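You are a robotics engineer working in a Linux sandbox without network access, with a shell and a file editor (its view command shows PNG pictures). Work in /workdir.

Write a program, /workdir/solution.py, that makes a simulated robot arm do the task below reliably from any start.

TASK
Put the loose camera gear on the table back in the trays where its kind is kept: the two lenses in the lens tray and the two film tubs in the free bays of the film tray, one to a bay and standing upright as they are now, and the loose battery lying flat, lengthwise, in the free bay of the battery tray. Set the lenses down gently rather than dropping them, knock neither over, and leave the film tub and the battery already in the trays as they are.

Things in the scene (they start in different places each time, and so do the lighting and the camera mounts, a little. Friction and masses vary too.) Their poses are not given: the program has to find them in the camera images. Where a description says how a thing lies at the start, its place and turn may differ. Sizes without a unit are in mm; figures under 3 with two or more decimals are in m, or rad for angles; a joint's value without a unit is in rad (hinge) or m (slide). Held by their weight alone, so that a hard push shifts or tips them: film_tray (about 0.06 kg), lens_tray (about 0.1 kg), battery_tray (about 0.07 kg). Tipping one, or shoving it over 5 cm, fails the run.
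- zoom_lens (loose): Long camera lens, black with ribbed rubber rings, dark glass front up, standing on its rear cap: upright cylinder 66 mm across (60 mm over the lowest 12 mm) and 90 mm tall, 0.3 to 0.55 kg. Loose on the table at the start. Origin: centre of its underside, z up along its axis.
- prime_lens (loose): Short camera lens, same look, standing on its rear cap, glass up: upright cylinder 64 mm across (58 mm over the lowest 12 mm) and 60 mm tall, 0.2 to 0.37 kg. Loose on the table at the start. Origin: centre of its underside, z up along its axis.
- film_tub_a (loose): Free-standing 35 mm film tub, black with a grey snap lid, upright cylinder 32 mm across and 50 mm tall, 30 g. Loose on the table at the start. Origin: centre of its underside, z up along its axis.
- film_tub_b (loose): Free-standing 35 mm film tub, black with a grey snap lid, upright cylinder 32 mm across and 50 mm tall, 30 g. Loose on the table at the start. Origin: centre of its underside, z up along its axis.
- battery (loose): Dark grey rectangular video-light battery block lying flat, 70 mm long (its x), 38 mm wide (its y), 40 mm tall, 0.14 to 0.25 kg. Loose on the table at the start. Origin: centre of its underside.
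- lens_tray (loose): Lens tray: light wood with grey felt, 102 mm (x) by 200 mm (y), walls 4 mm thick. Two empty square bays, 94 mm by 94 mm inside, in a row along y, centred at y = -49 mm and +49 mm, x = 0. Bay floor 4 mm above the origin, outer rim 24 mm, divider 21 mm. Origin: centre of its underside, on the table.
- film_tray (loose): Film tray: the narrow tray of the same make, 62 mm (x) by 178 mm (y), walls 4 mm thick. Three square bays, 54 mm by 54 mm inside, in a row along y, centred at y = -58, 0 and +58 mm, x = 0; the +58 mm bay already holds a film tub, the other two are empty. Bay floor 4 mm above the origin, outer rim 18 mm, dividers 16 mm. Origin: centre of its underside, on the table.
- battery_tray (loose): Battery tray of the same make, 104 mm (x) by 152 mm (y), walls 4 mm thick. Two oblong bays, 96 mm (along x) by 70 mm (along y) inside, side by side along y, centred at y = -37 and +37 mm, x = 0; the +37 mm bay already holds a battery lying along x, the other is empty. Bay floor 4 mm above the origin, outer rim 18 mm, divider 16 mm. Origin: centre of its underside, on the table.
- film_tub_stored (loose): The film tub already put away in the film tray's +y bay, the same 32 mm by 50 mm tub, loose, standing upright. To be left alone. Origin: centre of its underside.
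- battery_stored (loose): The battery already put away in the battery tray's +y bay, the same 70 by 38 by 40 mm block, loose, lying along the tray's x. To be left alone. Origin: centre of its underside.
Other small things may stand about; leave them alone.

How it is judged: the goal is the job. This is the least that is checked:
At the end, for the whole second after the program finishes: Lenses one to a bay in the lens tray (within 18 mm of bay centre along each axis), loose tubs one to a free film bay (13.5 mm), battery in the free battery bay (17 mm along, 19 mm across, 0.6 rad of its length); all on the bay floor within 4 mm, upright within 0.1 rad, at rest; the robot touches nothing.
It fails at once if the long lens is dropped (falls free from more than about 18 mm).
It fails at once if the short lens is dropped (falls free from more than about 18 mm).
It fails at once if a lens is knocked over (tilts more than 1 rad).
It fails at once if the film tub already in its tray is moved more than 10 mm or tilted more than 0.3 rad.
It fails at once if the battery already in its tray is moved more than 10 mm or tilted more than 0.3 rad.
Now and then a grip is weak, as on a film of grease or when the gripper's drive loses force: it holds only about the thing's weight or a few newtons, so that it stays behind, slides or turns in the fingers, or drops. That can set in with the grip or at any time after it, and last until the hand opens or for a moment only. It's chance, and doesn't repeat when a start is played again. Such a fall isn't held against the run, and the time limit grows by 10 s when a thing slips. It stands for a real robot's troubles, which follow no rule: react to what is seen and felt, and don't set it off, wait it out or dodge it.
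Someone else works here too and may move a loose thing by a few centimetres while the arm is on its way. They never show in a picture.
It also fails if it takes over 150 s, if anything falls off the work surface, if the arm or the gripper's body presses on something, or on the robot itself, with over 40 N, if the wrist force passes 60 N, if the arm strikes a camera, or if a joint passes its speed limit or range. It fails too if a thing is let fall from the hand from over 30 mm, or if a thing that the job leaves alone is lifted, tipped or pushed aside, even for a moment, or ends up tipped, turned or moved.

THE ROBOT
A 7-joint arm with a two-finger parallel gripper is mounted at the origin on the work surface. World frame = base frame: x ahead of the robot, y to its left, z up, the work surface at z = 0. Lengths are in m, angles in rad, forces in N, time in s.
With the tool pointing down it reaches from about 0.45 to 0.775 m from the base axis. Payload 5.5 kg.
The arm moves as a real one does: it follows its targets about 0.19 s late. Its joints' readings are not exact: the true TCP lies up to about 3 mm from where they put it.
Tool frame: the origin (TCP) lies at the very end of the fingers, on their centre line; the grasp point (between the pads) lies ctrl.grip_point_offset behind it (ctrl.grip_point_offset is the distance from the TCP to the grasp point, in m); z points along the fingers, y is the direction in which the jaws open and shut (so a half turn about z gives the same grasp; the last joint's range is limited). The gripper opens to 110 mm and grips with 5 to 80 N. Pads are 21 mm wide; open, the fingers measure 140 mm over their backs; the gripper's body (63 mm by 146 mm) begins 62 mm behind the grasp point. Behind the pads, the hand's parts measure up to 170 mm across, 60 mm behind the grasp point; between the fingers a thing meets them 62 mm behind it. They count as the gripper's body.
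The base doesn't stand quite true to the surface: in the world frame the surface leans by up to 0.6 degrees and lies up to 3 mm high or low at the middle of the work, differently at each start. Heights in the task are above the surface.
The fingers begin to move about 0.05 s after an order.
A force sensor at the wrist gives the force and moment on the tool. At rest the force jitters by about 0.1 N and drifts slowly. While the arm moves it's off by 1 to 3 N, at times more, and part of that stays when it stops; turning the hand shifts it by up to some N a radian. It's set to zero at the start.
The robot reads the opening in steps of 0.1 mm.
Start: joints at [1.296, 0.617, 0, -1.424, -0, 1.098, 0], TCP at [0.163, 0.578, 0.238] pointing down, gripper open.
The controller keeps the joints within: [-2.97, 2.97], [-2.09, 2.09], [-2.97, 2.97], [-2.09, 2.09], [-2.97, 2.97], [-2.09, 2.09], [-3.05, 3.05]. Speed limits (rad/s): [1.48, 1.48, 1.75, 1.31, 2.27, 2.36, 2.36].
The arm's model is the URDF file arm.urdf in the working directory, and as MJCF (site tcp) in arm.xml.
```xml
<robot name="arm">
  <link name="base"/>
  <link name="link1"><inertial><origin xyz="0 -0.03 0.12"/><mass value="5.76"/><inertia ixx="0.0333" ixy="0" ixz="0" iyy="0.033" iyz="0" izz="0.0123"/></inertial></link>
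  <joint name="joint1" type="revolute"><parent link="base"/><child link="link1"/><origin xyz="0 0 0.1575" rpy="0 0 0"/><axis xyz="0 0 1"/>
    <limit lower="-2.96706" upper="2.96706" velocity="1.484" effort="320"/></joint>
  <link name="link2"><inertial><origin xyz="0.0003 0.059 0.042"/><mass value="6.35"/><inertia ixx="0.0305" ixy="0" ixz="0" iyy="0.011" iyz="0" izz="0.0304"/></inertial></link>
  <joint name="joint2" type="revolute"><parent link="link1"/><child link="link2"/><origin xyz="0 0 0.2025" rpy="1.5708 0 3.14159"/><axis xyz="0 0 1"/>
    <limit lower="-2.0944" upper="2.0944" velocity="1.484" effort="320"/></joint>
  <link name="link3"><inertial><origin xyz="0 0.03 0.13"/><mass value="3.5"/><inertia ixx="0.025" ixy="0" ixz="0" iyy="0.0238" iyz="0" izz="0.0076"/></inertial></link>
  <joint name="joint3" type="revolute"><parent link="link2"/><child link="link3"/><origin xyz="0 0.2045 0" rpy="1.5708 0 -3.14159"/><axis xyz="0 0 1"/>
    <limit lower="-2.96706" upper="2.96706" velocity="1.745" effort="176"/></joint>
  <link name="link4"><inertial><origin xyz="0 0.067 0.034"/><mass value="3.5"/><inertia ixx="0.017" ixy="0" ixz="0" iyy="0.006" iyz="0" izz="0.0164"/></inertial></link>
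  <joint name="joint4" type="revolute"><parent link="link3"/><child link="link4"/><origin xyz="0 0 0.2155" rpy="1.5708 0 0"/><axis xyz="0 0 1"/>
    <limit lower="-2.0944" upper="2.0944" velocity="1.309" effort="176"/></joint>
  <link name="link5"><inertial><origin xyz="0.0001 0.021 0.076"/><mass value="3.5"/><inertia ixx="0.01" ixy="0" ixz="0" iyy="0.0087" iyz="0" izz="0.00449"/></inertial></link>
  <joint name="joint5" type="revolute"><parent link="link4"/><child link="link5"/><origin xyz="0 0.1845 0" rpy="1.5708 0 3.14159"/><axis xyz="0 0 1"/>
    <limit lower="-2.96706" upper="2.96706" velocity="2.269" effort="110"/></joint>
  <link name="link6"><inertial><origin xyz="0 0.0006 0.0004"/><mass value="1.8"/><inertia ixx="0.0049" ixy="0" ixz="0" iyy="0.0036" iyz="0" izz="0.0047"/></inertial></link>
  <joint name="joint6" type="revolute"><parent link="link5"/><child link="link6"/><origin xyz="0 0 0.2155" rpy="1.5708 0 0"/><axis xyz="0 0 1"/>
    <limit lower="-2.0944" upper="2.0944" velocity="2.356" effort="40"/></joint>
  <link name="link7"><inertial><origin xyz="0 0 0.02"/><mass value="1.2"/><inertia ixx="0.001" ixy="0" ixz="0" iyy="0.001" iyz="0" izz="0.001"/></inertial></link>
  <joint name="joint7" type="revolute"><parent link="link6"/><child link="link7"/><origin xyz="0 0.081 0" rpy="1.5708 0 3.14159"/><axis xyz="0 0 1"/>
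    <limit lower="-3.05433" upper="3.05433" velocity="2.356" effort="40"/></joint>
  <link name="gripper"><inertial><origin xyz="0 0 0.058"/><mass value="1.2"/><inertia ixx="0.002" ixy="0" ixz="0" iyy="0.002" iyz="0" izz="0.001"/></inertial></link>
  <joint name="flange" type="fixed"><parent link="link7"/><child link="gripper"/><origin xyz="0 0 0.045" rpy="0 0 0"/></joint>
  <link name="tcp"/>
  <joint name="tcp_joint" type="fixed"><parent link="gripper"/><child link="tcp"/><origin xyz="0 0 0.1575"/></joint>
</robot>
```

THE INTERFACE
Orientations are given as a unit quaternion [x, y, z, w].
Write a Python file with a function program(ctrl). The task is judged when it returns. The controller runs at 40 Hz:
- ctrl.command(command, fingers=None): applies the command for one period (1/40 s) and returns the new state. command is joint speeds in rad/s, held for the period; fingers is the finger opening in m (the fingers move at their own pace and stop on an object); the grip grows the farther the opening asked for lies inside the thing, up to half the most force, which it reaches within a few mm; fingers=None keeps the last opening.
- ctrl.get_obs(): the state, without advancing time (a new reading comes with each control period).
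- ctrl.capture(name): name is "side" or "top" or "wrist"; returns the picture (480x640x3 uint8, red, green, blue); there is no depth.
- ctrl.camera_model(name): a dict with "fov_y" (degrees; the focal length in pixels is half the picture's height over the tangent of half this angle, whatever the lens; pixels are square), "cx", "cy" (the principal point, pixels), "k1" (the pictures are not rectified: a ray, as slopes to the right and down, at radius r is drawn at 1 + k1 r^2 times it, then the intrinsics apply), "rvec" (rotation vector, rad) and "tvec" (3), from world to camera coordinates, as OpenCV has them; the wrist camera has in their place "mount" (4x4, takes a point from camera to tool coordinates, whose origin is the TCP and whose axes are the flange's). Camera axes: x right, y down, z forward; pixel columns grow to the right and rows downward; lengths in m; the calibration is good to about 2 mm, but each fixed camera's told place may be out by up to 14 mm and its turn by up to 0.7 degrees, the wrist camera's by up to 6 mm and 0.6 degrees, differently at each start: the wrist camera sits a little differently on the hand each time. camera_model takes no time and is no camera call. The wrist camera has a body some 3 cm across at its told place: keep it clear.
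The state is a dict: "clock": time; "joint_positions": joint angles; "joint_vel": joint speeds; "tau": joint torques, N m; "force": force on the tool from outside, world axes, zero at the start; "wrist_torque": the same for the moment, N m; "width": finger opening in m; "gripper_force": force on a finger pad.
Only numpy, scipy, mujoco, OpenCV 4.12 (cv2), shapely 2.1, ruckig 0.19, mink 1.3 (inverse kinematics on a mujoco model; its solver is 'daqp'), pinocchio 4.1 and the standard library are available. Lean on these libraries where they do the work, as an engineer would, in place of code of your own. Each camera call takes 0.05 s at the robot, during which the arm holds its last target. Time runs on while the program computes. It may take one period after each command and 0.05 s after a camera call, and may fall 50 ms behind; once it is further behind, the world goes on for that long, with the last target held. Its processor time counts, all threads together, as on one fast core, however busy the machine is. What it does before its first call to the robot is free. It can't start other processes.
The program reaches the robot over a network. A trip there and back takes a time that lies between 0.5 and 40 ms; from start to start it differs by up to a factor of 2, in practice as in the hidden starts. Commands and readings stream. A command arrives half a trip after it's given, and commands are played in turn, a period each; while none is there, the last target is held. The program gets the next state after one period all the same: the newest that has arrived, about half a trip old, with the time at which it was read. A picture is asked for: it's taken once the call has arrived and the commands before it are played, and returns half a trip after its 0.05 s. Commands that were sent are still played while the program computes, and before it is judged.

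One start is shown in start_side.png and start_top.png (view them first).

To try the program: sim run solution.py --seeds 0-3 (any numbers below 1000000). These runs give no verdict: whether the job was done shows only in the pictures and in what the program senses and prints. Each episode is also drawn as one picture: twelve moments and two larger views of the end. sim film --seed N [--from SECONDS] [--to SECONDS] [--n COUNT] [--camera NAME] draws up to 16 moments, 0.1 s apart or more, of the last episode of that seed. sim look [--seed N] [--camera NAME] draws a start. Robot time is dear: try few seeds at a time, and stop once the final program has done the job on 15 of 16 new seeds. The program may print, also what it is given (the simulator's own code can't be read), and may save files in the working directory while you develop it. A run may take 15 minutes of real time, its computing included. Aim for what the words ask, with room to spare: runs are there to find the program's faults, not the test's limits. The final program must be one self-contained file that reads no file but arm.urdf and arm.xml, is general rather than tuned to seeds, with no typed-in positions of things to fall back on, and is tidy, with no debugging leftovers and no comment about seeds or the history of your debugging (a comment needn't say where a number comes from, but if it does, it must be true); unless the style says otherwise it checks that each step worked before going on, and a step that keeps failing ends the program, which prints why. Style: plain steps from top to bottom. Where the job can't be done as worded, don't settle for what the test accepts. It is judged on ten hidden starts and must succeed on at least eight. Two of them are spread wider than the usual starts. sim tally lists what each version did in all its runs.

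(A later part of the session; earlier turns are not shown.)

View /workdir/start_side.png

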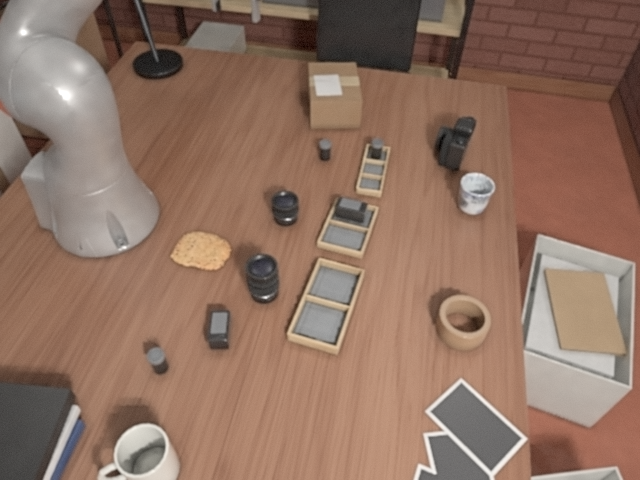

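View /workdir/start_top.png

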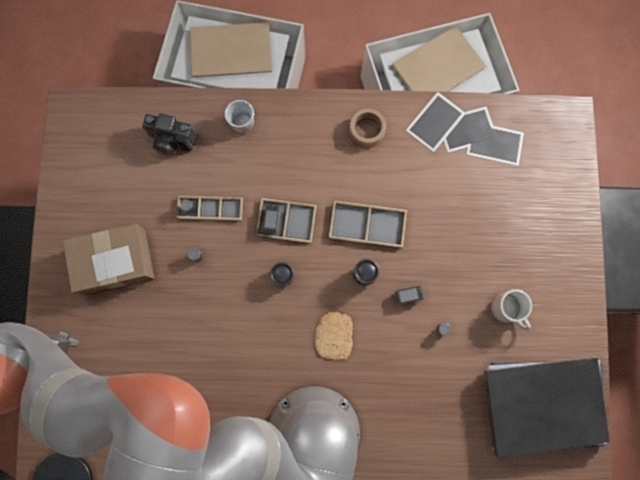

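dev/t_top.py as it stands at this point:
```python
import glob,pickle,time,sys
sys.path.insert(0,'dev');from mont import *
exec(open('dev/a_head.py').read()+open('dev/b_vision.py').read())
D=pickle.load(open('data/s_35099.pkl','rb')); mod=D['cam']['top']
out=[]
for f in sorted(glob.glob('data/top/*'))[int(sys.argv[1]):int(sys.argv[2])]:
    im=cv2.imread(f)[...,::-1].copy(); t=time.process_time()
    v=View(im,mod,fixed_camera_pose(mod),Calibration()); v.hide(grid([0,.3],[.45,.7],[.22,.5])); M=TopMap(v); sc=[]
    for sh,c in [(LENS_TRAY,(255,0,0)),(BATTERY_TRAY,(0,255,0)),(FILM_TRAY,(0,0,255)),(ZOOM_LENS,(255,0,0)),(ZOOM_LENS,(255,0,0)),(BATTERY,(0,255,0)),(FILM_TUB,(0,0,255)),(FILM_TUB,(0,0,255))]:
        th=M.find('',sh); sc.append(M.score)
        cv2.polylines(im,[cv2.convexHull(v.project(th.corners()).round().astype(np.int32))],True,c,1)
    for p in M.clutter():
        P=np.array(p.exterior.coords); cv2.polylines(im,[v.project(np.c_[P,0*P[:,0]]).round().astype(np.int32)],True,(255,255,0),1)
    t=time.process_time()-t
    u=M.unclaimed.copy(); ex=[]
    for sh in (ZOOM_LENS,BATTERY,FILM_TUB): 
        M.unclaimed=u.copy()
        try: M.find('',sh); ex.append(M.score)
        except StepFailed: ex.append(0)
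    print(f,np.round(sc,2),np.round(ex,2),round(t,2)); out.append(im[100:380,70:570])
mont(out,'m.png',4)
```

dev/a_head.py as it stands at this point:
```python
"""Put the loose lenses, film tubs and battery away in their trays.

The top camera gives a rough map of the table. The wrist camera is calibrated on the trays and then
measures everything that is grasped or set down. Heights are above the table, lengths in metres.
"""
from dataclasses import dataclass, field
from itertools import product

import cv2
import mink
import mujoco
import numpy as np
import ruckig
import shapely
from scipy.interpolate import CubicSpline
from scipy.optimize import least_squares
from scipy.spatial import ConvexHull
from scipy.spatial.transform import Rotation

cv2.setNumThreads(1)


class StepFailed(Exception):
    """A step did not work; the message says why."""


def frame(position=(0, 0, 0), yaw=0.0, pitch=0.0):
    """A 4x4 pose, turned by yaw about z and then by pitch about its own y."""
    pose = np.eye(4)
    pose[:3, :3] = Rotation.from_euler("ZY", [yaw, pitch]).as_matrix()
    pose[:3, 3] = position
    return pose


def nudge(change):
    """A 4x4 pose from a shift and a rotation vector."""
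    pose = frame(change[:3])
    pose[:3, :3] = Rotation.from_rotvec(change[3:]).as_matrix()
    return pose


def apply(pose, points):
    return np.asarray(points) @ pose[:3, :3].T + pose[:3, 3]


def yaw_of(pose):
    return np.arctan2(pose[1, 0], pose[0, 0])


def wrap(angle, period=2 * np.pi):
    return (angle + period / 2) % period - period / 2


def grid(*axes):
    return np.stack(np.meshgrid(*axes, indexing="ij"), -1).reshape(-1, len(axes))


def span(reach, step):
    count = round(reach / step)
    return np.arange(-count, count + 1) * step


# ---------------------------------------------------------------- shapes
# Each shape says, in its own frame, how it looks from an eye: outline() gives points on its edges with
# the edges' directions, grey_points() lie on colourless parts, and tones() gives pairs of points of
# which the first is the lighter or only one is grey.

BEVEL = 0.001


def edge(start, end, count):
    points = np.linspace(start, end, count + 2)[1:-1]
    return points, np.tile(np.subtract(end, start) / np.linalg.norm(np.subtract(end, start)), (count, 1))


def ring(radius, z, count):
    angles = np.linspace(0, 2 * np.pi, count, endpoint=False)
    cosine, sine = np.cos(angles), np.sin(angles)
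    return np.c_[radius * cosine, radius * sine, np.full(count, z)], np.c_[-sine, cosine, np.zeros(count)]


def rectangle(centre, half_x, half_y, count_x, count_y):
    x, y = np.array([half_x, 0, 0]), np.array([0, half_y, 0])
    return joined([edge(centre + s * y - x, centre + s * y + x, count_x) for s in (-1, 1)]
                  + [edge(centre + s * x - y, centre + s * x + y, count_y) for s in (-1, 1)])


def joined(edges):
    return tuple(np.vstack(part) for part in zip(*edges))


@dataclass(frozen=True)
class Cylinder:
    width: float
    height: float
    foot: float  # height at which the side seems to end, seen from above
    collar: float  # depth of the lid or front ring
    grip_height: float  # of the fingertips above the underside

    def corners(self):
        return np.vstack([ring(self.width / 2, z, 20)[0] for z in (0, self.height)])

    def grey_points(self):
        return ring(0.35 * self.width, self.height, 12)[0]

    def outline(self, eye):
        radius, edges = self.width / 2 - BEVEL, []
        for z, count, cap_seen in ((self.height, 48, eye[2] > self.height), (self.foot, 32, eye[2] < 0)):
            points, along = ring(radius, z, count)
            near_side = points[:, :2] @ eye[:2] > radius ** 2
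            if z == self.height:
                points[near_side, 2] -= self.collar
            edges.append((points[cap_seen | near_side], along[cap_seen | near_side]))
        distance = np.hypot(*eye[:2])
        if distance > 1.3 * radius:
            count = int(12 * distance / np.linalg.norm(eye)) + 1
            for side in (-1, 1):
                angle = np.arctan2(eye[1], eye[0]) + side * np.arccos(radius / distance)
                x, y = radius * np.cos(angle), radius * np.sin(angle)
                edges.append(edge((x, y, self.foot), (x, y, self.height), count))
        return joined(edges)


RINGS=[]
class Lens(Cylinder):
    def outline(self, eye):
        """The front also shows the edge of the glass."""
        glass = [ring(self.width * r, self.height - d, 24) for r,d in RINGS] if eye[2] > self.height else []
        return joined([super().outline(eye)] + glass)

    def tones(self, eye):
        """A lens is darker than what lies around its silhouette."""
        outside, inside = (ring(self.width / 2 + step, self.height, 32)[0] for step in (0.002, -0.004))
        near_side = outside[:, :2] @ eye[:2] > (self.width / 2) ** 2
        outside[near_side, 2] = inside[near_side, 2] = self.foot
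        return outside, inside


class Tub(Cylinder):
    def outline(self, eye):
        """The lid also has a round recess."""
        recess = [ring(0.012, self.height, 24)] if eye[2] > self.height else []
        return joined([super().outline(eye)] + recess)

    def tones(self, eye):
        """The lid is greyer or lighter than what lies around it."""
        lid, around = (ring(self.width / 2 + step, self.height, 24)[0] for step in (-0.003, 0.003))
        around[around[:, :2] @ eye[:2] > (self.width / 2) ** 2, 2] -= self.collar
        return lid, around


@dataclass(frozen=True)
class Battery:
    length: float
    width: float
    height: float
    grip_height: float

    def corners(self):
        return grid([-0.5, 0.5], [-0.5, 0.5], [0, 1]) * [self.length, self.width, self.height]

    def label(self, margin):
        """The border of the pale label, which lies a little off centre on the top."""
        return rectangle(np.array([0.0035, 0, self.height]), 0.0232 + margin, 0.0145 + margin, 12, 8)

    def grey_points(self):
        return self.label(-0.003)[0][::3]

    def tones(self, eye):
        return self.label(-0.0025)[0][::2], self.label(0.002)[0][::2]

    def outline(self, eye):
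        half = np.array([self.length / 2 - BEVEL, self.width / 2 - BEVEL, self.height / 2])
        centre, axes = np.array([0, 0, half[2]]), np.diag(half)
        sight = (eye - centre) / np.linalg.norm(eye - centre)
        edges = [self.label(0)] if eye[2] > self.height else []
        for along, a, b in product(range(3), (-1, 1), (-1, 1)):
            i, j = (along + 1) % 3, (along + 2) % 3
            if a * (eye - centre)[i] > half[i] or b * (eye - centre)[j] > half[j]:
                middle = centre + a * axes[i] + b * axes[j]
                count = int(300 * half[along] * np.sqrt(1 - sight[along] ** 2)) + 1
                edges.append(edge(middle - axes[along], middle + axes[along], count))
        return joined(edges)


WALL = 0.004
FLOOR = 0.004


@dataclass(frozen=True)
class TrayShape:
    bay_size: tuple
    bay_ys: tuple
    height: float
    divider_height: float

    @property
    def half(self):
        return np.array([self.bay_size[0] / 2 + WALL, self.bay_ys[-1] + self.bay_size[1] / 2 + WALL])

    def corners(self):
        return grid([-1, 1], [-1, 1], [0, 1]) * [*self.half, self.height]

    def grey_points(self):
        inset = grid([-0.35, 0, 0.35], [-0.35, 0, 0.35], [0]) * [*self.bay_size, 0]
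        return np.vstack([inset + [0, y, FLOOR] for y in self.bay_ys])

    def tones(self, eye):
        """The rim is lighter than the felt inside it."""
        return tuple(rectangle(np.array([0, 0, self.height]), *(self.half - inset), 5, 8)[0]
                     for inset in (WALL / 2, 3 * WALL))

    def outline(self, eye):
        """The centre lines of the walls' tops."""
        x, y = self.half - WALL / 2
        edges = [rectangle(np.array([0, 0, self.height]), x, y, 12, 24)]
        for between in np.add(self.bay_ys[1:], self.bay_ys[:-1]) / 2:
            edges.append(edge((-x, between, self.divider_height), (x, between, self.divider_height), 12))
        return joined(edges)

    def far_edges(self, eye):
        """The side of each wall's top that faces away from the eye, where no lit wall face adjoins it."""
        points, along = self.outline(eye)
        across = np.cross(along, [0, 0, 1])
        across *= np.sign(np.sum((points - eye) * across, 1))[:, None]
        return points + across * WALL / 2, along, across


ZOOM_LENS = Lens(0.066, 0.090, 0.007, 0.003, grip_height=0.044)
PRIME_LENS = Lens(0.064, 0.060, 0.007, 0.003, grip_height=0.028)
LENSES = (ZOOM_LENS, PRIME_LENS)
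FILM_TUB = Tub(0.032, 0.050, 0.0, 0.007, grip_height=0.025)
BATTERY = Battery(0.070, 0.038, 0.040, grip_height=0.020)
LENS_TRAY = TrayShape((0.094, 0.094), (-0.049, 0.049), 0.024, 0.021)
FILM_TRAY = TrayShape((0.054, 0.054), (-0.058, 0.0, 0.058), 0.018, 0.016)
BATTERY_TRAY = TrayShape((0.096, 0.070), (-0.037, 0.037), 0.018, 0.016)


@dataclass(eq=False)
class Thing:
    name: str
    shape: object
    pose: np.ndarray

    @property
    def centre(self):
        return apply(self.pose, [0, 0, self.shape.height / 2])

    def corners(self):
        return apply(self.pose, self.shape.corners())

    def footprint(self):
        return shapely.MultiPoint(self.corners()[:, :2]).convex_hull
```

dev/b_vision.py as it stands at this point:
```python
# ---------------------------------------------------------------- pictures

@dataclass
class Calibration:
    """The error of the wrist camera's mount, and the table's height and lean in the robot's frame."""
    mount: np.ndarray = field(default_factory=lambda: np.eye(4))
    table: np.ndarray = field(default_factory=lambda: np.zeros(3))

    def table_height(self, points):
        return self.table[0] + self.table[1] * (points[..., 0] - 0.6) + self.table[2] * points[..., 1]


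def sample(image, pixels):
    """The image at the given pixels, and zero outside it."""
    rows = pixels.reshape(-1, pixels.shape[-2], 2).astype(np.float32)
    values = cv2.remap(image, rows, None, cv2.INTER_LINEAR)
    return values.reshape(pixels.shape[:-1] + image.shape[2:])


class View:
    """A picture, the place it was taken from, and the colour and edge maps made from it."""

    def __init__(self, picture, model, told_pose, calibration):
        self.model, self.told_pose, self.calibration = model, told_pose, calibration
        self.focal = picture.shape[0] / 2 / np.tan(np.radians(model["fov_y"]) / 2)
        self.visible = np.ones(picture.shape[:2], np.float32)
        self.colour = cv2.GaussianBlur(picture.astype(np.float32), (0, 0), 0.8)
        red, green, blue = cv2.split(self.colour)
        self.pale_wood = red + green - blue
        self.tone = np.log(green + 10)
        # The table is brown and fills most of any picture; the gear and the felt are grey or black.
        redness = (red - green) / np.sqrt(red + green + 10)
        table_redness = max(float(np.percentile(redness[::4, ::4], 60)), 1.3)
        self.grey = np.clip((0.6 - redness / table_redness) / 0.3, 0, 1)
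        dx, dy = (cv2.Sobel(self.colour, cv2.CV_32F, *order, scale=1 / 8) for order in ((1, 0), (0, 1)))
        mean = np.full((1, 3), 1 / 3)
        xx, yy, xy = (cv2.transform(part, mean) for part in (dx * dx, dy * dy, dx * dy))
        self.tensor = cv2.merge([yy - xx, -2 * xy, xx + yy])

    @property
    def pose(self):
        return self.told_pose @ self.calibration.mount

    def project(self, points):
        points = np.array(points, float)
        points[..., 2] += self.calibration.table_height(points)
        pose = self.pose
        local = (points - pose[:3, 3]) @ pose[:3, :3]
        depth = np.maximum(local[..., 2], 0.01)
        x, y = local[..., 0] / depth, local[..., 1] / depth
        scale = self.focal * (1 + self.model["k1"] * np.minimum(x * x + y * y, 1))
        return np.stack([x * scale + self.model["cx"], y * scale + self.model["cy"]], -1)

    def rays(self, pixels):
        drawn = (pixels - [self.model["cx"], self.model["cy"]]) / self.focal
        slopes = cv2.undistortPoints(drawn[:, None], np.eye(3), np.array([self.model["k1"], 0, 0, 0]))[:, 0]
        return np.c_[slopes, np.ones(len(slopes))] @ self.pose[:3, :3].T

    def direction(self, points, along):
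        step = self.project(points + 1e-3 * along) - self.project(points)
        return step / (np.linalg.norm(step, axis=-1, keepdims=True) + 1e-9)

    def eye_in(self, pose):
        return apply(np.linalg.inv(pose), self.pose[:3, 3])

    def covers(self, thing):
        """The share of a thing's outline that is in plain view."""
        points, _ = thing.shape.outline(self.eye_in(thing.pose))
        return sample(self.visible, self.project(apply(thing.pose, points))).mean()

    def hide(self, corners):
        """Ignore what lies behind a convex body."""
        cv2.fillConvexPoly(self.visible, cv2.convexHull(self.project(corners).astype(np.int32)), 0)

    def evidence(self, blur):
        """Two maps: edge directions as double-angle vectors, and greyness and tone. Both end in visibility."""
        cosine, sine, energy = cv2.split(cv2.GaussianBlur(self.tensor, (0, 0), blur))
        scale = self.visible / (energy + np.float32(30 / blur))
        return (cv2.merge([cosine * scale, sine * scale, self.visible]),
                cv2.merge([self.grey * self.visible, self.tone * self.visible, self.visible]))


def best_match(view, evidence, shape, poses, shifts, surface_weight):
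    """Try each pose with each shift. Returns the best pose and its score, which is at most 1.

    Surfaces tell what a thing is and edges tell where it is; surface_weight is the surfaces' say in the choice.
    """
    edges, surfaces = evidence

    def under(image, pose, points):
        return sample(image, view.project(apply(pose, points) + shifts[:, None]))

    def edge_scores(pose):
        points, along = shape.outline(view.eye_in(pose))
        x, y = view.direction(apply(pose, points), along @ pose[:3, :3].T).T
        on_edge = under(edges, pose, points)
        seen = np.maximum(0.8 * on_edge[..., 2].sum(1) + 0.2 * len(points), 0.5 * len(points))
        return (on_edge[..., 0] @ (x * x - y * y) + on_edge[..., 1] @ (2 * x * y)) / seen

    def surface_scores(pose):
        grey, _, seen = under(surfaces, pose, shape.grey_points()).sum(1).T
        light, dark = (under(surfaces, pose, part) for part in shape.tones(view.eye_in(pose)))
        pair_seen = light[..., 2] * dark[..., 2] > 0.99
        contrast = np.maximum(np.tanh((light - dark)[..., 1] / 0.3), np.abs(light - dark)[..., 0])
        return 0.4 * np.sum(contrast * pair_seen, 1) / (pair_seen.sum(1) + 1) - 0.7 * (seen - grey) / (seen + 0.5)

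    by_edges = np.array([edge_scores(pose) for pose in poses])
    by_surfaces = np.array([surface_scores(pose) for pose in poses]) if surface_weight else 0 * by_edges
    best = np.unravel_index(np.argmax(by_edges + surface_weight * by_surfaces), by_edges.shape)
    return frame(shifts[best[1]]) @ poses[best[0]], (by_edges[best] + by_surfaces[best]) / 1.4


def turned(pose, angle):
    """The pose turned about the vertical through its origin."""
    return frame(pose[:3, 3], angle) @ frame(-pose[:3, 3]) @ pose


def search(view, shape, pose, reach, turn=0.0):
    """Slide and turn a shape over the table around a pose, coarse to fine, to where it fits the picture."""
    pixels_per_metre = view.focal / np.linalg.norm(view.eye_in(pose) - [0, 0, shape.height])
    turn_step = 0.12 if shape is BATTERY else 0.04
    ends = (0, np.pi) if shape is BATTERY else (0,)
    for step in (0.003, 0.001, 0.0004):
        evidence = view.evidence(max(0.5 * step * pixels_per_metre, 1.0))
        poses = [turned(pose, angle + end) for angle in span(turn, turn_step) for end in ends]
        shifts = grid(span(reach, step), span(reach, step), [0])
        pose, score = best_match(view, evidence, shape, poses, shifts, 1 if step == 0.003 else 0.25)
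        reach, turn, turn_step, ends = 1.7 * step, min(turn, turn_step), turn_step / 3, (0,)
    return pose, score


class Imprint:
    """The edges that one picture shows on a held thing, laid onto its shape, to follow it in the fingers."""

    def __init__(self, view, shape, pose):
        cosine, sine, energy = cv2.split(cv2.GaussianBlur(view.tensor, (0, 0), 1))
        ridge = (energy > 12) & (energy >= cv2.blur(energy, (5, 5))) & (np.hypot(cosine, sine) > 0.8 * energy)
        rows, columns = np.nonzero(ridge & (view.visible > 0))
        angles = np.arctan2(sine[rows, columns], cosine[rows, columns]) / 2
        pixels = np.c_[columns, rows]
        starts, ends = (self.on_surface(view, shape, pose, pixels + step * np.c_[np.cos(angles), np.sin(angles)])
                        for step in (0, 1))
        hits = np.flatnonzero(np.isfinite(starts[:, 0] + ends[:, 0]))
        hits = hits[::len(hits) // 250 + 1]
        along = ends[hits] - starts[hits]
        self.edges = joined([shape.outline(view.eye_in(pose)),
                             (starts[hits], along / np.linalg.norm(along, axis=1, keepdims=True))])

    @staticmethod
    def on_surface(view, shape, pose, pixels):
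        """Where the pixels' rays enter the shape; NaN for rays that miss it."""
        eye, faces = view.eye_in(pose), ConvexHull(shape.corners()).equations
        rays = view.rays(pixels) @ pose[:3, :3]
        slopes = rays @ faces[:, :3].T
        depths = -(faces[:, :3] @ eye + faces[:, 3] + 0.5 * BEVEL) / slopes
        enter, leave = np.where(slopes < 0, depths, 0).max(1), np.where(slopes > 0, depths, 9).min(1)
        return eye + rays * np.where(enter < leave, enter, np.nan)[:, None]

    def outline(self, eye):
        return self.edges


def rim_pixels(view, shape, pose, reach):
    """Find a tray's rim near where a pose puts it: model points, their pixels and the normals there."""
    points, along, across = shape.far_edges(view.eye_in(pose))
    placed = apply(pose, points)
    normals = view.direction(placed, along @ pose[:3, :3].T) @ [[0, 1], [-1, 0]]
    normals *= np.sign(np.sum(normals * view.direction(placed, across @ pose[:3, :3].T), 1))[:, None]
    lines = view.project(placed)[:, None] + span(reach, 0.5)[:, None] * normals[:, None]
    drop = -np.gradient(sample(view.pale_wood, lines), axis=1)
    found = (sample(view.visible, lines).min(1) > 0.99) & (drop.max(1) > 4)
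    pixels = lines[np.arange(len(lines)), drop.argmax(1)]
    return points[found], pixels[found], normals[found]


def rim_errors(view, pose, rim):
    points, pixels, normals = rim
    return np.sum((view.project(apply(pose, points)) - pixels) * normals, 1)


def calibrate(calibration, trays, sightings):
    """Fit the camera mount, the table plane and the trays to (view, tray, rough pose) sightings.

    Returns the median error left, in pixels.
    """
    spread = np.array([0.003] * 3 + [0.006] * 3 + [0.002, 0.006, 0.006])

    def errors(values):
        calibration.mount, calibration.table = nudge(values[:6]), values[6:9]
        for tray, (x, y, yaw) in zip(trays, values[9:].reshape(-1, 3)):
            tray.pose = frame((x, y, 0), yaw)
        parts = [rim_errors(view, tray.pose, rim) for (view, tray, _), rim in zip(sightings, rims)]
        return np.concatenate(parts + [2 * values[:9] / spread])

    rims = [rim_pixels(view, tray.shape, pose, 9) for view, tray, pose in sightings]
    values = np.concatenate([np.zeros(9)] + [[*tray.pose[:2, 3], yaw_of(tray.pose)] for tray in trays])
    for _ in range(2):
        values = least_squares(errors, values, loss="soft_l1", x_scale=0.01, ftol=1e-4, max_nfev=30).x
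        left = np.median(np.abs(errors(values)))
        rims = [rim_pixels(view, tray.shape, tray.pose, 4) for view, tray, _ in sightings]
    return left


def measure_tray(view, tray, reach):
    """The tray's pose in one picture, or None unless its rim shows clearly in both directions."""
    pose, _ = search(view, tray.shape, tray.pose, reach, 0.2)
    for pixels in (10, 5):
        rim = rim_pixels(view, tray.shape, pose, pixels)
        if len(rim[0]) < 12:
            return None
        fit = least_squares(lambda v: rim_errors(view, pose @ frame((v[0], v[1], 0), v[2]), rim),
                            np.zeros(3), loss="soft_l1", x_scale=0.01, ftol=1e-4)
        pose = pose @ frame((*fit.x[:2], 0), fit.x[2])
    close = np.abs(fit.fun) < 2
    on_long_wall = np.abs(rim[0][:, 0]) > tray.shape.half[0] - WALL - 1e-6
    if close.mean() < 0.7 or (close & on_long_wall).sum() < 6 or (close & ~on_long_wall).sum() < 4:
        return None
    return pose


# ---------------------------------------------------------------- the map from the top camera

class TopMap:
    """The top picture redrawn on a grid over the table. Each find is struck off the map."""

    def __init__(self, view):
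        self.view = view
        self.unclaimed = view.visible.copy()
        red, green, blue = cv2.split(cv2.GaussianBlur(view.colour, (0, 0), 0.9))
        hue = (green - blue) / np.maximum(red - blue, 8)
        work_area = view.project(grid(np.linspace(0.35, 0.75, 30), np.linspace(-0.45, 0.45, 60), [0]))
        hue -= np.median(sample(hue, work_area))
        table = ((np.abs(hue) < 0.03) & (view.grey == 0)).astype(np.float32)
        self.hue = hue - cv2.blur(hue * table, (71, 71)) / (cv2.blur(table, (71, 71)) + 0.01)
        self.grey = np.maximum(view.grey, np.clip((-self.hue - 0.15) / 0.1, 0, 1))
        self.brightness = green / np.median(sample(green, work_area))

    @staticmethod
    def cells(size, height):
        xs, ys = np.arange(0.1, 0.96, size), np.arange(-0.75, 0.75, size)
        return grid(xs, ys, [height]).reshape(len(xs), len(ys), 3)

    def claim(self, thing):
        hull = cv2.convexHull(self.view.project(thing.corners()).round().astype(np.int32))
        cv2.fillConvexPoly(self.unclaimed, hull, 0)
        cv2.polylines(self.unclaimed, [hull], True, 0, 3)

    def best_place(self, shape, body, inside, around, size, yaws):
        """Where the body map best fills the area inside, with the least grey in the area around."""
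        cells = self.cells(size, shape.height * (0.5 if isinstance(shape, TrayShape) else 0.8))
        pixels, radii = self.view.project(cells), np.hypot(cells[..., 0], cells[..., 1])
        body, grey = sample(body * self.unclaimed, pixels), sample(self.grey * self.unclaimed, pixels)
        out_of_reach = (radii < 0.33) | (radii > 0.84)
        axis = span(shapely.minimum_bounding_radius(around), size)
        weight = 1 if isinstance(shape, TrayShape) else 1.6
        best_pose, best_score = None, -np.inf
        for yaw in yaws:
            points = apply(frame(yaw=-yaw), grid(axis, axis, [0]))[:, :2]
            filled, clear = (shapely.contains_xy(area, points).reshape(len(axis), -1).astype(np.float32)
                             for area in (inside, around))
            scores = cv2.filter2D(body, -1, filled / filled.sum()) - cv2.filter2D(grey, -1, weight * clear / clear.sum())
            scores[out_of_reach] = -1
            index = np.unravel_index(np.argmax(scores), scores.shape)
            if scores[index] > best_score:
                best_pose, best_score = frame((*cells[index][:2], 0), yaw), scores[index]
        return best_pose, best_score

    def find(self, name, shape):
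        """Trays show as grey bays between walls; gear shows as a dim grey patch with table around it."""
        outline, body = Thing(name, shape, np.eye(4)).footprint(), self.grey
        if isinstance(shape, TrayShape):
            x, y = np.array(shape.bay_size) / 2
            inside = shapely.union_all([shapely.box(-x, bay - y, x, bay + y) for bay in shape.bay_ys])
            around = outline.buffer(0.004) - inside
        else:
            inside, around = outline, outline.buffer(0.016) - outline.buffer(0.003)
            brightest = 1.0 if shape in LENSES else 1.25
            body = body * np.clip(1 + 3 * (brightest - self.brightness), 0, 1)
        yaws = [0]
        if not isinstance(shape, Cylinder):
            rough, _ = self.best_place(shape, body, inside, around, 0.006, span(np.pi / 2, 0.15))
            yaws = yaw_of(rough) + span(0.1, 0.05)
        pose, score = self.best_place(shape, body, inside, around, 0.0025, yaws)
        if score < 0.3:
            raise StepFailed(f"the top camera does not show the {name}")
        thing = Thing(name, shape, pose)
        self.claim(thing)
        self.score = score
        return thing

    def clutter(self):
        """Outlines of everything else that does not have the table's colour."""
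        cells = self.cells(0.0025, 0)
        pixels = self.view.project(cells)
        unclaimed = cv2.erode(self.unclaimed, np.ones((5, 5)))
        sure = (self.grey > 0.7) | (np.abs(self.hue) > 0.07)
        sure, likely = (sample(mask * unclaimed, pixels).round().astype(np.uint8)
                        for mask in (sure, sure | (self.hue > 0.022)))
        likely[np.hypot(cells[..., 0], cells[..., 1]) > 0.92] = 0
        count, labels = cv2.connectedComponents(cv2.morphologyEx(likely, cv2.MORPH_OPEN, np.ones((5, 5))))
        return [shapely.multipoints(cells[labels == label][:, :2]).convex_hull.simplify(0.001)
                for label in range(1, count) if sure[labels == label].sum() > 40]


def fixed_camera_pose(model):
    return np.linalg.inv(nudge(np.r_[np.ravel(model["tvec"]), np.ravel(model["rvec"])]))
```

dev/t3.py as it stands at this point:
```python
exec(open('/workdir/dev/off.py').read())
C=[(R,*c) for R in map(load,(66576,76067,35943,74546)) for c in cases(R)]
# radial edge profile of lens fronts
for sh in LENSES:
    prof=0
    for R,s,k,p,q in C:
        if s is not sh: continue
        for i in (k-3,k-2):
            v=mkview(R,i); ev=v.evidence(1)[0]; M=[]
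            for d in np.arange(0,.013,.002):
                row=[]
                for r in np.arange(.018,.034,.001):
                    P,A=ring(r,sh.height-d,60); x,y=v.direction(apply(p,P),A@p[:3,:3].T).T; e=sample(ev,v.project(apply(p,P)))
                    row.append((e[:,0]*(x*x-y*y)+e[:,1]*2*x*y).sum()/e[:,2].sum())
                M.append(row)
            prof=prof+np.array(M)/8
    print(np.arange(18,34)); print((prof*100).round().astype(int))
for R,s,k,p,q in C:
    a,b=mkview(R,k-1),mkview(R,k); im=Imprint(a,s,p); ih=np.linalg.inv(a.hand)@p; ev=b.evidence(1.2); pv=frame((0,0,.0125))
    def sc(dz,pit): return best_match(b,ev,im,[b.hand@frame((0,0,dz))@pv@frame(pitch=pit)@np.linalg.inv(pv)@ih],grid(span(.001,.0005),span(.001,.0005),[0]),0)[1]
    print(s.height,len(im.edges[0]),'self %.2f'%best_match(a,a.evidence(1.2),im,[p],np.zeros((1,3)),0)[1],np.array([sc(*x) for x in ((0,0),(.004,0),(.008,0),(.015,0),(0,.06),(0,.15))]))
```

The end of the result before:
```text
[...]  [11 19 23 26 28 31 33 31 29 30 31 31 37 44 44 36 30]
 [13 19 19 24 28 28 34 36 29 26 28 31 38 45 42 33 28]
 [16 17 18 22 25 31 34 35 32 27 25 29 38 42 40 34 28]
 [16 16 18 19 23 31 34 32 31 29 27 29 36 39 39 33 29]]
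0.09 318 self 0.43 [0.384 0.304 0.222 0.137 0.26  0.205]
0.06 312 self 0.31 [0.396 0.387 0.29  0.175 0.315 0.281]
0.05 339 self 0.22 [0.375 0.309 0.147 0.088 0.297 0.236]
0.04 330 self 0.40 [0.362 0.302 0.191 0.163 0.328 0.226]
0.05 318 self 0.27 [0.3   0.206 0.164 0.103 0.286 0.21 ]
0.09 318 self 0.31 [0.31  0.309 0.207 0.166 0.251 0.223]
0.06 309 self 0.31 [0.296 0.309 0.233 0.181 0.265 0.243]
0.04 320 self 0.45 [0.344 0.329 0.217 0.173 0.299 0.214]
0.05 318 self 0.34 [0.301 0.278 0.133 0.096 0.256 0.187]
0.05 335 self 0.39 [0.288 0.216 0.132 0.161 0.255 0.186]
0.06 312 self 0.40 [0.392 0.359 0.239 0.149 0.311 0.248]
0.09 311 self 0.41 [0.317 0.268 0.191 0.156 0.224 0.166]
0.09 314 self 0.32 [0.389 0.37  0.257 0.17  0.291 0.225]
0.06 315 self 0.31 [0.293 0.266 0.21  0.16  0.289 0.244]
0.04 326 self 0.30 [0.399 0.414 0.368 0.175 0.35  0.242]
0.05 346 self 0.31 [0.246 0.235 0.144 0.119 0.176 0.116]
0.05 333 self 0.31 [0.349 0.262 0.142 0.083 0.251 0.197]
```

```bash
cd /workdir; python - <<'E'
s=open('dev/a_head.py').read()
a=s.index('# ---------------------------------------------------------------- shapes'); b=s.index('WALL = 0.004')
s=s[:a]+'''# ---------------------------------------------------------------- shapes
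# Each shape says, in its own frame, how it looks from an eye. outline() gives points on its edges with
# the edges' directions. patches() gives points that are grey or black, and then two matching lists of
# points: in each pair either the first is the lighter, or only one of the two is grey.

BEVEL = 0.001
WALL = 0.004
FLOOR = 0.004


def edge(start, end, count):
    points = np.linspace(start, end, count + 2)[1:-1]
    return points, np.tile(np.subtract(end, start) / np.linalg.norm(np.subtract(end, start)), (count, 1))


def ring(radius, z, count):
    angles = np.linspace(0, 2 * np.pi, count, endpoint=False)
    cosine, sine = np.cos(angles), np.sin(angles)
    return np.c_[radius * cosine, radius * sine, np.full(count, z)], np.c_[-sine, cosine, np.zeros(count)]


def rectangle(centre, half_x, half_y, count_x, count_y):
    x, y = np.array([half_x, 0, 0]), np.array([0, half_y, 0])
    return joined([edge(centre + s * y - x, centre + s * y + x, count_x) for s in (-1, 1)]
                  + [edge(centre + s * x - y, centre + s * x + y, count_y) for s in (-1, 1)])


def joined(edges):
    return tuple(np.vstack(part) for part in zip(*edges))


def sees_top(shape, eye):
    return eye[2] - shape.height > 0.7 * np.hypot(*eye[:2])


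def dark_silhouette(shape, eye):
    """The patches of a body that is darker or greyer than its background."""
    centre = np.array([0, 0, shape.height / 2])
    sight, rays = centre - eye, shape.corners() - eye
    across = np.linalg.svd(sight[None])[2][1:]
    flat = rays @ across.T * (sight @ sight / (rays @ sight))[:, None]
    border = shapely.multipoints(flat).convex_hull.exterior
    rim = shapely.get_coordinates(shapely.line_interpolate_point(border, np.arange(24) / 24, normalized=True)) @ across
    outwards = rim / np.linalg.norm(rim, axis=1, keepdims=True)
    return centre + 0.4 * rim[::2], centre + rim + 0.002 * outwards, centre + rim - 0.005 * outwards


@dataclass(frozen=True)
class Cylinder:
    width: float
    height: float
    grip_height: float  # of the fingertips above the underside
    foot: float  # height at which the side seems to end, seen from above
    collar: float  # depth of the lid or front ring
    recess: float  # radius of the hollow in the top

    def corners(self):
        return np.vstack([ring(self.width / 2, z, 20)[0] for z in (0, self.height)])

    def outline(self, eye):
        radius = (self.width - BEVEL) / 2
        top, bottom = ring(radius, self.height, 48), ring(radius - BEVEL, self.foot, 32)
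        near_top, near_bottom = (points[:, :2] @ eye[:2] > radius ** 2 for points, _ in (top, bottom))
        if sees_top(self, eye):
            top[0][near_top, 2] -= self.collar
            edges = [top, ring(self.recess, self.height, 24)]
        else:
            edges = [tuple(part[near_top | (eye[2] > self.height)] for part in top)]
        edges.append(tuple(part[near_bottom | (eye[2] < 0)] for part in bottom))
        distance = np.hypot(*eye[:2])
        if distance > 1.3 * radius:
            count = int(16 * (distance / np.linalg.norm(eye)) ** 1.3) + 1
            for side in (-1, 1):
                angle = np.arctan2(eye[1], eye[0]) + side * np.arccos(radius / distance)
                x, y = (radius - BEVEL / 2) * np.array([np.cos(angle), np.sin(angle)])
                edges.append(edge((x, y, self.foot), (x, y, self.height), count))
        return joined(edges)


class Lens(Cylinder):
    def patches(self, eye):
        grey, light, dark = dark_silhouette(self, eye)
        return ring(0.7 * self.recess, self.height, 12)[0] if sees_top(self, eye) else grey, light, dark


class Tub(Cylinder):
    def patches(self, eye):
        radius = self.width / 2
        if sees_top(self, eye):
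            lid, around = (ring(radius + step, self.height, 24)[0] for step in (-0.003, 0.003))
            around[around[:, :2] @ eye[:2] > radius ** 2, 2] -= self.collar
            return lid[::2], lid, around
        grey, light, dark = dark_silhouette(self, eye)
        lid = ring(radius, self.height - self.collar / 2, 48)[0]
        lid = lid[np.argsort(lid @ eye)[-12:]]
        return grey, np.vstack([light, lid]), np.vstack([dark, lid - [0, 0, 0.012]])


@dataclass(frozen=True)
class Battery:
    length: float
    width: float
    height: float
    grip_height: float

    def corners(self):
        return grid([-0.5, 0.5], [-0.5, 0.5], [0, 1]) * [self.length, self.width, self.height]

    def label(self, margin):
        """The border of the pale label, which lies a little off centre on the top."""
        return rectangle(np.array([0.0035, 0, self.height]), 0.0232 + margin, 0.0145 + margin, 12, 8)

    def outline(self, eye):
        half = np.array([self.length / 2 - BEVEL, self.width / 2 - BEVEL, self.height / 2])
        centre, axes = np.array([0, 0, half[2]]), np.diag(half)
        sight = (eye - centre) / np.linalg.norm(eye - centre)
        edges = [self.label(0)] if sees_top(self, eye) else []
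        for along, a, b in product(range(3), (-1, 1), (-1, 1)):
            i, j = (along + 1) % 3, (along + 2) % 3
            if a * (eye - centre)[i] > half[i] or b * (eye - centre)[j] > half[j]:
                middle = centre + a * axes[i] + b * axes[j]
                count = int(300 * half[along] * np.sqrt(1 - sight[along] ** 2)) + 1
                edges.append(edge(middle - axes[along], middle + axes[along], count))
        return joined(edges)

    def patches(self, eye):
        if sees_top(self, eye):
            label, border = (self.label(margin)[0][::2] for margin in (-0.0025, 0.002))
            return label, label, border
        grey, light, dark = dark_silhouette(self, eye)
        if eye[2] < self.height + 0.1 * np.hypot(*eye[:2]):
            return grey, light, dark
        label = self.label(-0.006)[0][::4]
        return grey, np.vstack([light, label]), np.vstack([dark, grey[:len(label)]])


'''+s[b:].replace('WALL = 0.004\nFLOOR = 0.004\n\n\n','')
a=s.index('    def grey_points(self):\n        inset'); b=s.index('    def outline(self, eye):\n        """The centre lines')
s=s[:a]+s[b:]
s=s.replace('''    def far_edges''','''    def patches(self, eye):
        felt = np.vstack([grid([-0.3, 0.3], [-0.3, 0.3], [0]) * [*self.bay_size, 0] + [0, y, FLOOR]
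                          for y in self.bay_ys])
        rim, inside = (rectangle(np.array([0, 0, self.height]), *(self.half - inset), 5, 8)[0]
                       for inset in (WALL / 2, 3 * WALL))
        return felt, rim, inside

    def far_edges''')
a=s.index('ZOOM_LENS = '); b=s.index('BATTERY = ')
s=s[:a]+'''ZOOM_LENS = Lens(0.066, 0.090, grip_height=0.044, foot=0.005, collar=0.002, recess=0.0275)
PRIME_LENS = Lens(0.064, 0.060, grip_height=0.030, foot=0.005, collar=0.002, recess=0.0265)
LENSES = (ZOOM_LENS, PRIME_LENS)
FILM_TUB = Tub(0.032, 0.050, grip_height=0.025, foot=0.0, collar=0.007, recess=0.012)
'''+s[b:]
s=s.replace('grip_height=0.020','grip_height=0.021')
s=s.replace('''    pose: np.ndarray

''','''    pose: np.ndarray
    astray: bool = False  # it may have fallen, so neither its place nor its tilt is known

''').replace('''    def corners(self):
        return apply(self.pose''','''    @property
    def tilt(self):
        return np.arccos(np.clip(self.pose[2, 2], -1, 1))

    @property
    def top(self):
        return self.corners()[:, 2].max()

    def corners(self):
        return apply(self.pose''')
s=s.replace('''def yaw_of''','''def about(point, motion):
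    """A motion carried out about a point."""
    return frame(point) @ motion @ frame(-np.asarray(point))


def yaw_of''')
open('dev/a_head.py','w').write(s)

s=open('dev/b_vision.py').read()
a=s.index('    def evidence'); b=s.index('    @staticmethod\n    def on_surface')
s=s[:a]+'''    def evidence(self, blur):
        """Two maps: edge directions as double-angle vectors, and greyness and tone. Both end in visibility."""
        cosine, sine, energy = cv2.split(cv2.GaussianBlur(self.tensor, (0, 0), blur))
        scale = self.visible / (energy + np.float32(30 / blur))
        return (cv2.merge([cosine * scale, sine * scale, self.visible]),
                cv2.merge([self.grey * self.visible, self.tone * self.visible, self.visible]))

    def sample_at(self, image, pose, points, shifts):
        return sample(image, self.project(apply(pose, points) + shifts[:, None]))


def edge_scores(view, edges, shape, pose, shifts):
    """For each shift of a pose, how well the picture's edges run along the shape's."""
    points, along = shape.outline(view.eye_in(pose))
    x, y = view.direction(apply(pose, points), along @ pose[:3, :3].T).T
    found = view.sample_at(edges, pose, points, shifts)
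    seen = np.maximum(0.8 * found[..., 2].sum(1) + 0.2 * len(points), 0.5 * len(points))
    return (found[..., 0] @ (x * x - y * y) + found[..., 1] @ (2 * x * y)) / seen


def surface_scores(view, surfaces, shape, pose, shifts):
    """For each shift of a pose, how well the picture's colours agree with the shape's patches."""
    grey, light, dark = (view.sample_at(surfaces, pose, part, shifts) for part in shape.patches(view.eye_in(pose)))
    colourful = np.sum(grey[..., 2] - grey[..., 0], 1) / (grey[..., 2].sum(1) + 0.5)
    pair_seen = light[..., 2] * dark[..., 2] > 0.99
    contrast = np.maximum(np.tanh((light - dark)[..., 1] / 0.3), np.abs(light - dark)[..., 0])
    return 0.4 * np.sum(contrast * pair_seen, 1) / (pair_seen.sum(1) + 1) - 0.7 * colourful


def best_match(views, shape, poses, shifts, grain, surface_weight):
    """Try each pose with each shift, blurring to suit the shifts' grain. Returns the best pose and its score.

    Surfaces tell what a thing is and edges tell where it is; surface_weight is the surfaces' say in the choice.
    """
    by_edges, by_surfaces = np.zeros((2, len(poses), len(shifts)))
    for view in views:
        distance = np.linalg.norm(view.eye_in(poses[0]) - [0, 0, shape.height])
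        edges, surfaces = view.evidence(max(0.5 * grain * view.focal / distance, 1.0))
        by_edges += [edge_scores(view, edges, shape, pose, shifts) for pose in poses]
        if surface_weight:
            by_surfaces += [surface_scores(view, surfaces, shape, pose, shifts) for pose in poses]
    best = np.unravel_index(np.argmax(by_edges + surface_weight * by_surfaces), by_edges.shape)
    return frame(shifts[best[1]]) @ poses[best[0]], (by_edges[best] + by_surfaces[best]) / (1.4 * len(views))


def search(view, shape, pose, reach, turn=0.0):
    """Slide and turn a shape over the table around a pose, coarse to fine, to where it fits the picture."""
    turn_step, ends = (0.12, (0, np.pi)) if shape is BATTERY else (0.04, (0,))
    for step, surface_weight in ((0.003, 1), (0.001, 0.25), (0.0004, 0.25)):
        poses = [about(pose[:3, 3], frame(yaw=angle + end)) @ pose for angle in span(turn, turn_step) for end in ends]
        shifts = grid(span(reach, step), span(reach, step), [0])
        pose, score = best_match([view], shape, poses, shifts, step, surface_weight)
        reach, turn, turn_step, ends = 1.7 * step, min(turn, turn_step), turn_step / 3, (0,)
    return pose, score


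def search_fallen(view, shape, point, reach):
    """The best match around a point for each way in which a shape can rest on the table."""
    tips = [(0, 0), (0, np.pi / 2)] + ([(np.pi / 2, 0), (-np.pi / 2, 0)] if shape is BATTERY else [])
    shifts, fits = grid(span(reach, 0.005), span(reach, 0.005), [0]), []
    for tip in tips:
        resting = nudge(np.r_[0, 0, 0, tip, 0]) @ frame((0, 0, -shape.height / 2))
        centre = (*point[:2], FLOOR / 2 - apply(resting, shape.corners())[:, 2].min())
        yaws = np.arange(24) * np.pi / 12 if shape is BATTERY or any(tip) else [0]
        fits.append(best_match([view], shape, [frame(centre, yaw) @ resting for yaw in yaws], shifts, 0.005, 1))
    return sorted(fits, key=lambda fit: -fit[1])


def refine_freely(views, shape, pose):
    """Shift and tilt a shape in all directions to where it fits several pictures."""
    for step, turn in ((0.004, 0.25), (0.003, 0.2), (0.002, 0.12), (0.001, 0.06), (0.0007, 0.03)):
        centre = apply(pose, [0, 0, shape.height / 2])
        axes = grid([0, -1, 1], [0, -1, 1], [0, -1, 1] if shape is BATTERY else [0]) @ pose[:3, :3].T
        poses = [about(centre, nudge(np.r_[0, 0, 0, turn * axis])) @ pose for axis in axes]
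        pose, score = best_match(views, shape, poses, grid(*[span(2 * step, step)] * 3), step, 0.5)
    return pose, score


class Imprint:
    """The edges that one picture shows on a held thing, laid onto its shape, to follow it in the fingers."""

    def __init__(self, view, shape, pose):
        self.height = shape.height
        cosine, sine, energy = cv2.split(cv2.GaussianBlur(view.tensor, (0, 0), 1))
        area = np.zeros_like(view.visible)
        cv2.fillConvexPoly(area, cv2.convexHull(view.project(apply(pose, shape.corners())).astype(np.int32)), 1)
        strength = np.hypot(cosine, sine) * area * view.visible * (energy >= cv2.blur(energy, (5, 5)))
        rows, columns = np.unravel_index(np.argsort(strength, axis=None)[-2400::10], strength.shape)
        angles = np.arctan2(sine[rows, columns], cosine[rows, columns]) / 2
        pixels, steps = np.c_[columns, rows], np.c_[np.cos(angles), np.sin(angles)]
        starts, ends = (self.on_surface(view, shape, pose, spots) for spots in (pixels, pixels + steps))
        hits = np.isfinite(starts[:, 0] + ends[:, 0])
        along = ends[hits] - starts[hits]
        self.edges = joined([shape.outline(view.eye_in(pose)),
                             (starts[hits], along / np.linalg.norm(along, axis=1, keepdims=True))])

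'''+s[b:]
s=s.replace('''        return self.edges

''','''        return self.edges

    def follow(self, view, pose, grasp):
        """The thing's new pose if it has slid or turned about the grasp frame, or else None."""
        def match(pose, reach, turn, step):
            poses = [grasp @ frame(pitch=angle) @ np.linalg.inv(grasp) @ pose for angle in span(turn, 35 * step)]
            shifts = grid(span(reach[0], step), [0], np.arange(reach[1], reach[2] + step, 2 * step))
            return best_match([view], self, poses, shifts @ grasp[:3, :3].T, 0.4 * step, 0)

        _, unmoved = match(pose, (0.001, -0.002, 0.002), 0.02, 0.0005)
        if unmoved > 0.36:
            return None
        pose, _ = match(pose, (0.009, -0.042, 0.003), 0.5, 0.0015)
        pose, moved = match(pose, (0.0015, -0.003, 0.003), 0.05, 0.0005)
        return pose if moved > unmoved + 0.06 else None

''')
s=s.replace('''def measure_tray''','''def correct_camera(view, seen_as, trays):
    """Move a fixed camera so that the trays' true poses fall on the pixels at which it saw them."""
    pixels = view.project(np.vstack([tray.corners() for tray in seen_as]))
    corners = np.vstack([tray.corners() for tray in trays])

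    def errors(values):
        view.calibration.mount = nudge(values)
        return np.r_[(view.project(corners) - pixels).ravel(), 2 * values / 0.008]

    errors(least_squares(errors, np.zeros(6), x_scale=0.01).x)


def measure_tray''')
s=s.replace('''        self.score = score
''','').replace('''    def claim(self, thing):
        hull = cv2.convexHull(self.view.project(thing.corners())''','''    def claim(self, corners):
        hull = cv2.convexHull(self.view.project(corners)''').replace('self.claim(thing)','self.claim(thing.corners())')
s=s.replace('''"""The error of the wrist camera's mount''','''"""The error of a camera's mount''')
open('dev/b_vision.py','w').write(s)
E
cat > dev/t3.py <<'E'
exec(open('/workdir/dev/off.py').read())
for n in sys.argv[1:]:
  R=load(n)
  for s,k,p,q in cases(R):
    a,b=mkview(R,k-1),mkview(R,k); t=time.time(); im=Imprint(a,s,p); t1=time.time()-t; ih=np.linalg.inv(a.hand)@p; g=b.hand@frame((0,0,.0125)); P=b.hand@ih
    u=best_match([b],im,[P],grid(span(.001,.0005),span(.001,.0005),span(.002,.001)),.0002,0)[1]
    out=[]
    for dz,pit in ((0,0),(.006,0),(.012,0),(.02,0),(0,.25),(.01,-.2)):
        t=time.time(); r=im.follow(b,frame((0,0,dz))@g@frame(pitch=pit)@np.linalg.inv(g)@P,g)
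        out.append('-' if r is None else '(%.0f %.0f %.2f)'%(*(np.linalg.inv(b.hand)@r-ih)[[0,2],3]*1e3,(np.linalg.inv(b.hand)@r)[0,2]))
    sc=[]
    for i,pp in ((k-3,p),(k-2,p),(k+1,q)):
        v=mkview(R,i)
        for sh in ([s] if s not in LENSES else [s]+[l for l in LENSES if l is not s]):
            r,c=search(v,sh,pp,.012,.24*(s is BATTERY)); sc.append('%.2f/%.0f'%(c,np.linalg.norm((r-pp)[:2,3])*1e3))
        sc.append('|')
    print(s.height,'u %.2f'%u,*out,'t %.2f %.2f'%(t1,time.time()-t),*sc)
E
OMP_NUM_THREADS=1 python dev/t3.py 66576 76067 35943 74546; python - <<'E'
exec(open('/workdir/dev/off.py').read())
R=load(35943)
for i in (17,18): print(search(mkview(R,i),FILM_TUB,frame((.521,.005,0)),.012)[1])
D=pickle.load(open('/workdir/data/s_35099.pkl','rb'));m=D['cam']['side'];v=View(D['side'],m,fixed_camera_pose(m),Calibration())
for base,top in (((302,115),(301,80)),((349,116),(350,81))):
    r=v.rays(np.array([base,top],float));e=v.pose[:3,3];b=e-r[0]*e[2]/r[0,2];t=np.hypot(*(b-e)[:2])/np.hypot(*r[1,:2]);print(b,e+t*r[1])
E
```

```text
0.09 u 0.49 - - (-0 -0 -0.00) (-0 -0 -0.00) (-0 0 0.00) (-0 1 0.01) t 0.02 0.26 0.70/1 0.54/13 | 0.67/0 0.47/18 | 0.62/0 0.45/15 |
0.06 u 0.49 - - (-0 2 -0.00) (-0 2 -0.00) (-0 2 0.00) (-0 3 0.01) t 0.02 0.24 0.64/1 0.31/11 | 0.64/0 0.18/17 | 0.56/0 0.40/12 |
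0.05 u 0.28 - - (-1 -1 -0.00) (-1 -1 -0.00) (-0 0 0.00) (0 2 0.01) t 0.02 0.14 0.61/1 | 0.65/1 | 0.64/0 |
0.04 u 0.38 - - (-1 0 0.02) (-1 0 0.02) (-0 0 0.00) (-1 -1 0.01) t 0.02 0.24 0.72/1 | 0.67/0 | 0.79/0 |
0.05 u 0.25 - (-1 -2 0.02) (-1 -2 0.02) (-1 -2 0.02) (-1 -3 0.00) (-1 -1 0.03) t 0.02 0.14 0.59/1 | 0.60/0 | 0.68/0 |
0.09 u 0.38 - - (-0 1 0.00) (-0 1 0.00) (-0 1 0.01) (-10 -29 0.18) t 0.02 0.25 0.69/1 0.51/12 | 0.68/0 0.45/12 | 0.60/0 0.48/11 |
0.06 u 0.35 - - (-9 -8 0.23) (-0 2 -0.00) - (-0 3 0.01) t 0.02 0.25 0.66/1 0.24/2 | 0.63/0 0.20/3 | 0.59/1 0.37/11 |
0.04 u 0.37 - - (-1 1 0.02) (-8 9 0.24) (-1 1 0.02) (3 -2 -0.08) t 0.02 0.27 0.80/1 | 0.73/0 | 0.81/0 |
0.05 u 0.25 - (-16 9 0.42) (-15 11 0.42) (-14 16 0.42) (-18 7 0.43) (-1 1 0.03) t 0.02 0.15 0.69/2 | 0.66/0 | 0.71/0 |
0.05 u 0.25 - - (-1 0 0.02) (-15 16 0.44) (-1 0 0.02) (-1 1 0.03) t 0.02 0.18 0.69/2 | 0.65/0 | 0.63/0 |
0.06 u 0.44 - - (-0 1 -0.00) (-0 1 -0.00) (-0 1 0.00) (-0 1 0.01) t 0.02 0.24 0.61/1 0.30/10 | 0.61/0 0.24/3 | 0.46/5 0.33/14 |
0.09 u 0.37 - - (-8 -25 0.16) (-0 -0 -0.00) (-7 -24 0.14) (-7 -25 0.15) t 0.02 0.25 0.67/0 0.50/10 | 0.66/0 0.41/12 | 0.52/0 0.48/11 |
0.09 u 0.49 - - (-0 2 -0.00) (-0 2 -0.00) (-0 2 0.00) (0 2 -0.01) t 0.02 0.21 0.67/1 0.51/10 | 0.62/1 0.49/13 | 0.59/0 0.52/10 |
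0.06 u 0.34 - - (-14 -20 0.24) (-13 -19 0.24) (-12 -36 0.20) (-13 -20 0.24) t 0.02 0.22 0.67/2 0.35/9 | 0.67/0 0.25/3 | 0.54/2 0.46/19 |
0.04 u 0.41 - - (-1 4 0.02) (-1 4 0.02) (-0 4 0.00) (-0 4 0.01) t 0.02 0.23 0.78/1 | 0.70/0 | 0.74/0 |
0.05 u 0.19 - (-12 -34 0.29) (-9 -27 0.29) (-8 -24 0.29) (-12 -35 0.30) (-10 -29 0.30) t 0.02 0.15 0.63/1 | 0.61/1 | 0.68/0 |
0.05 u 0.24 - (-18 14 0.44) (-18 14 0.44) (-18 14 0.44) (-19 10 0.43) (-16 10 0.37) t 0.02 0.14 0.61/0 | 0.63/1 | 0.67/1 |
0.5866349952682234
0.608311340019527
[0.361 0.522 0.   ] [0.363 0.522 0.117]
[0.501 0.534 0.   ] [0.5   0.534 0.117]
```

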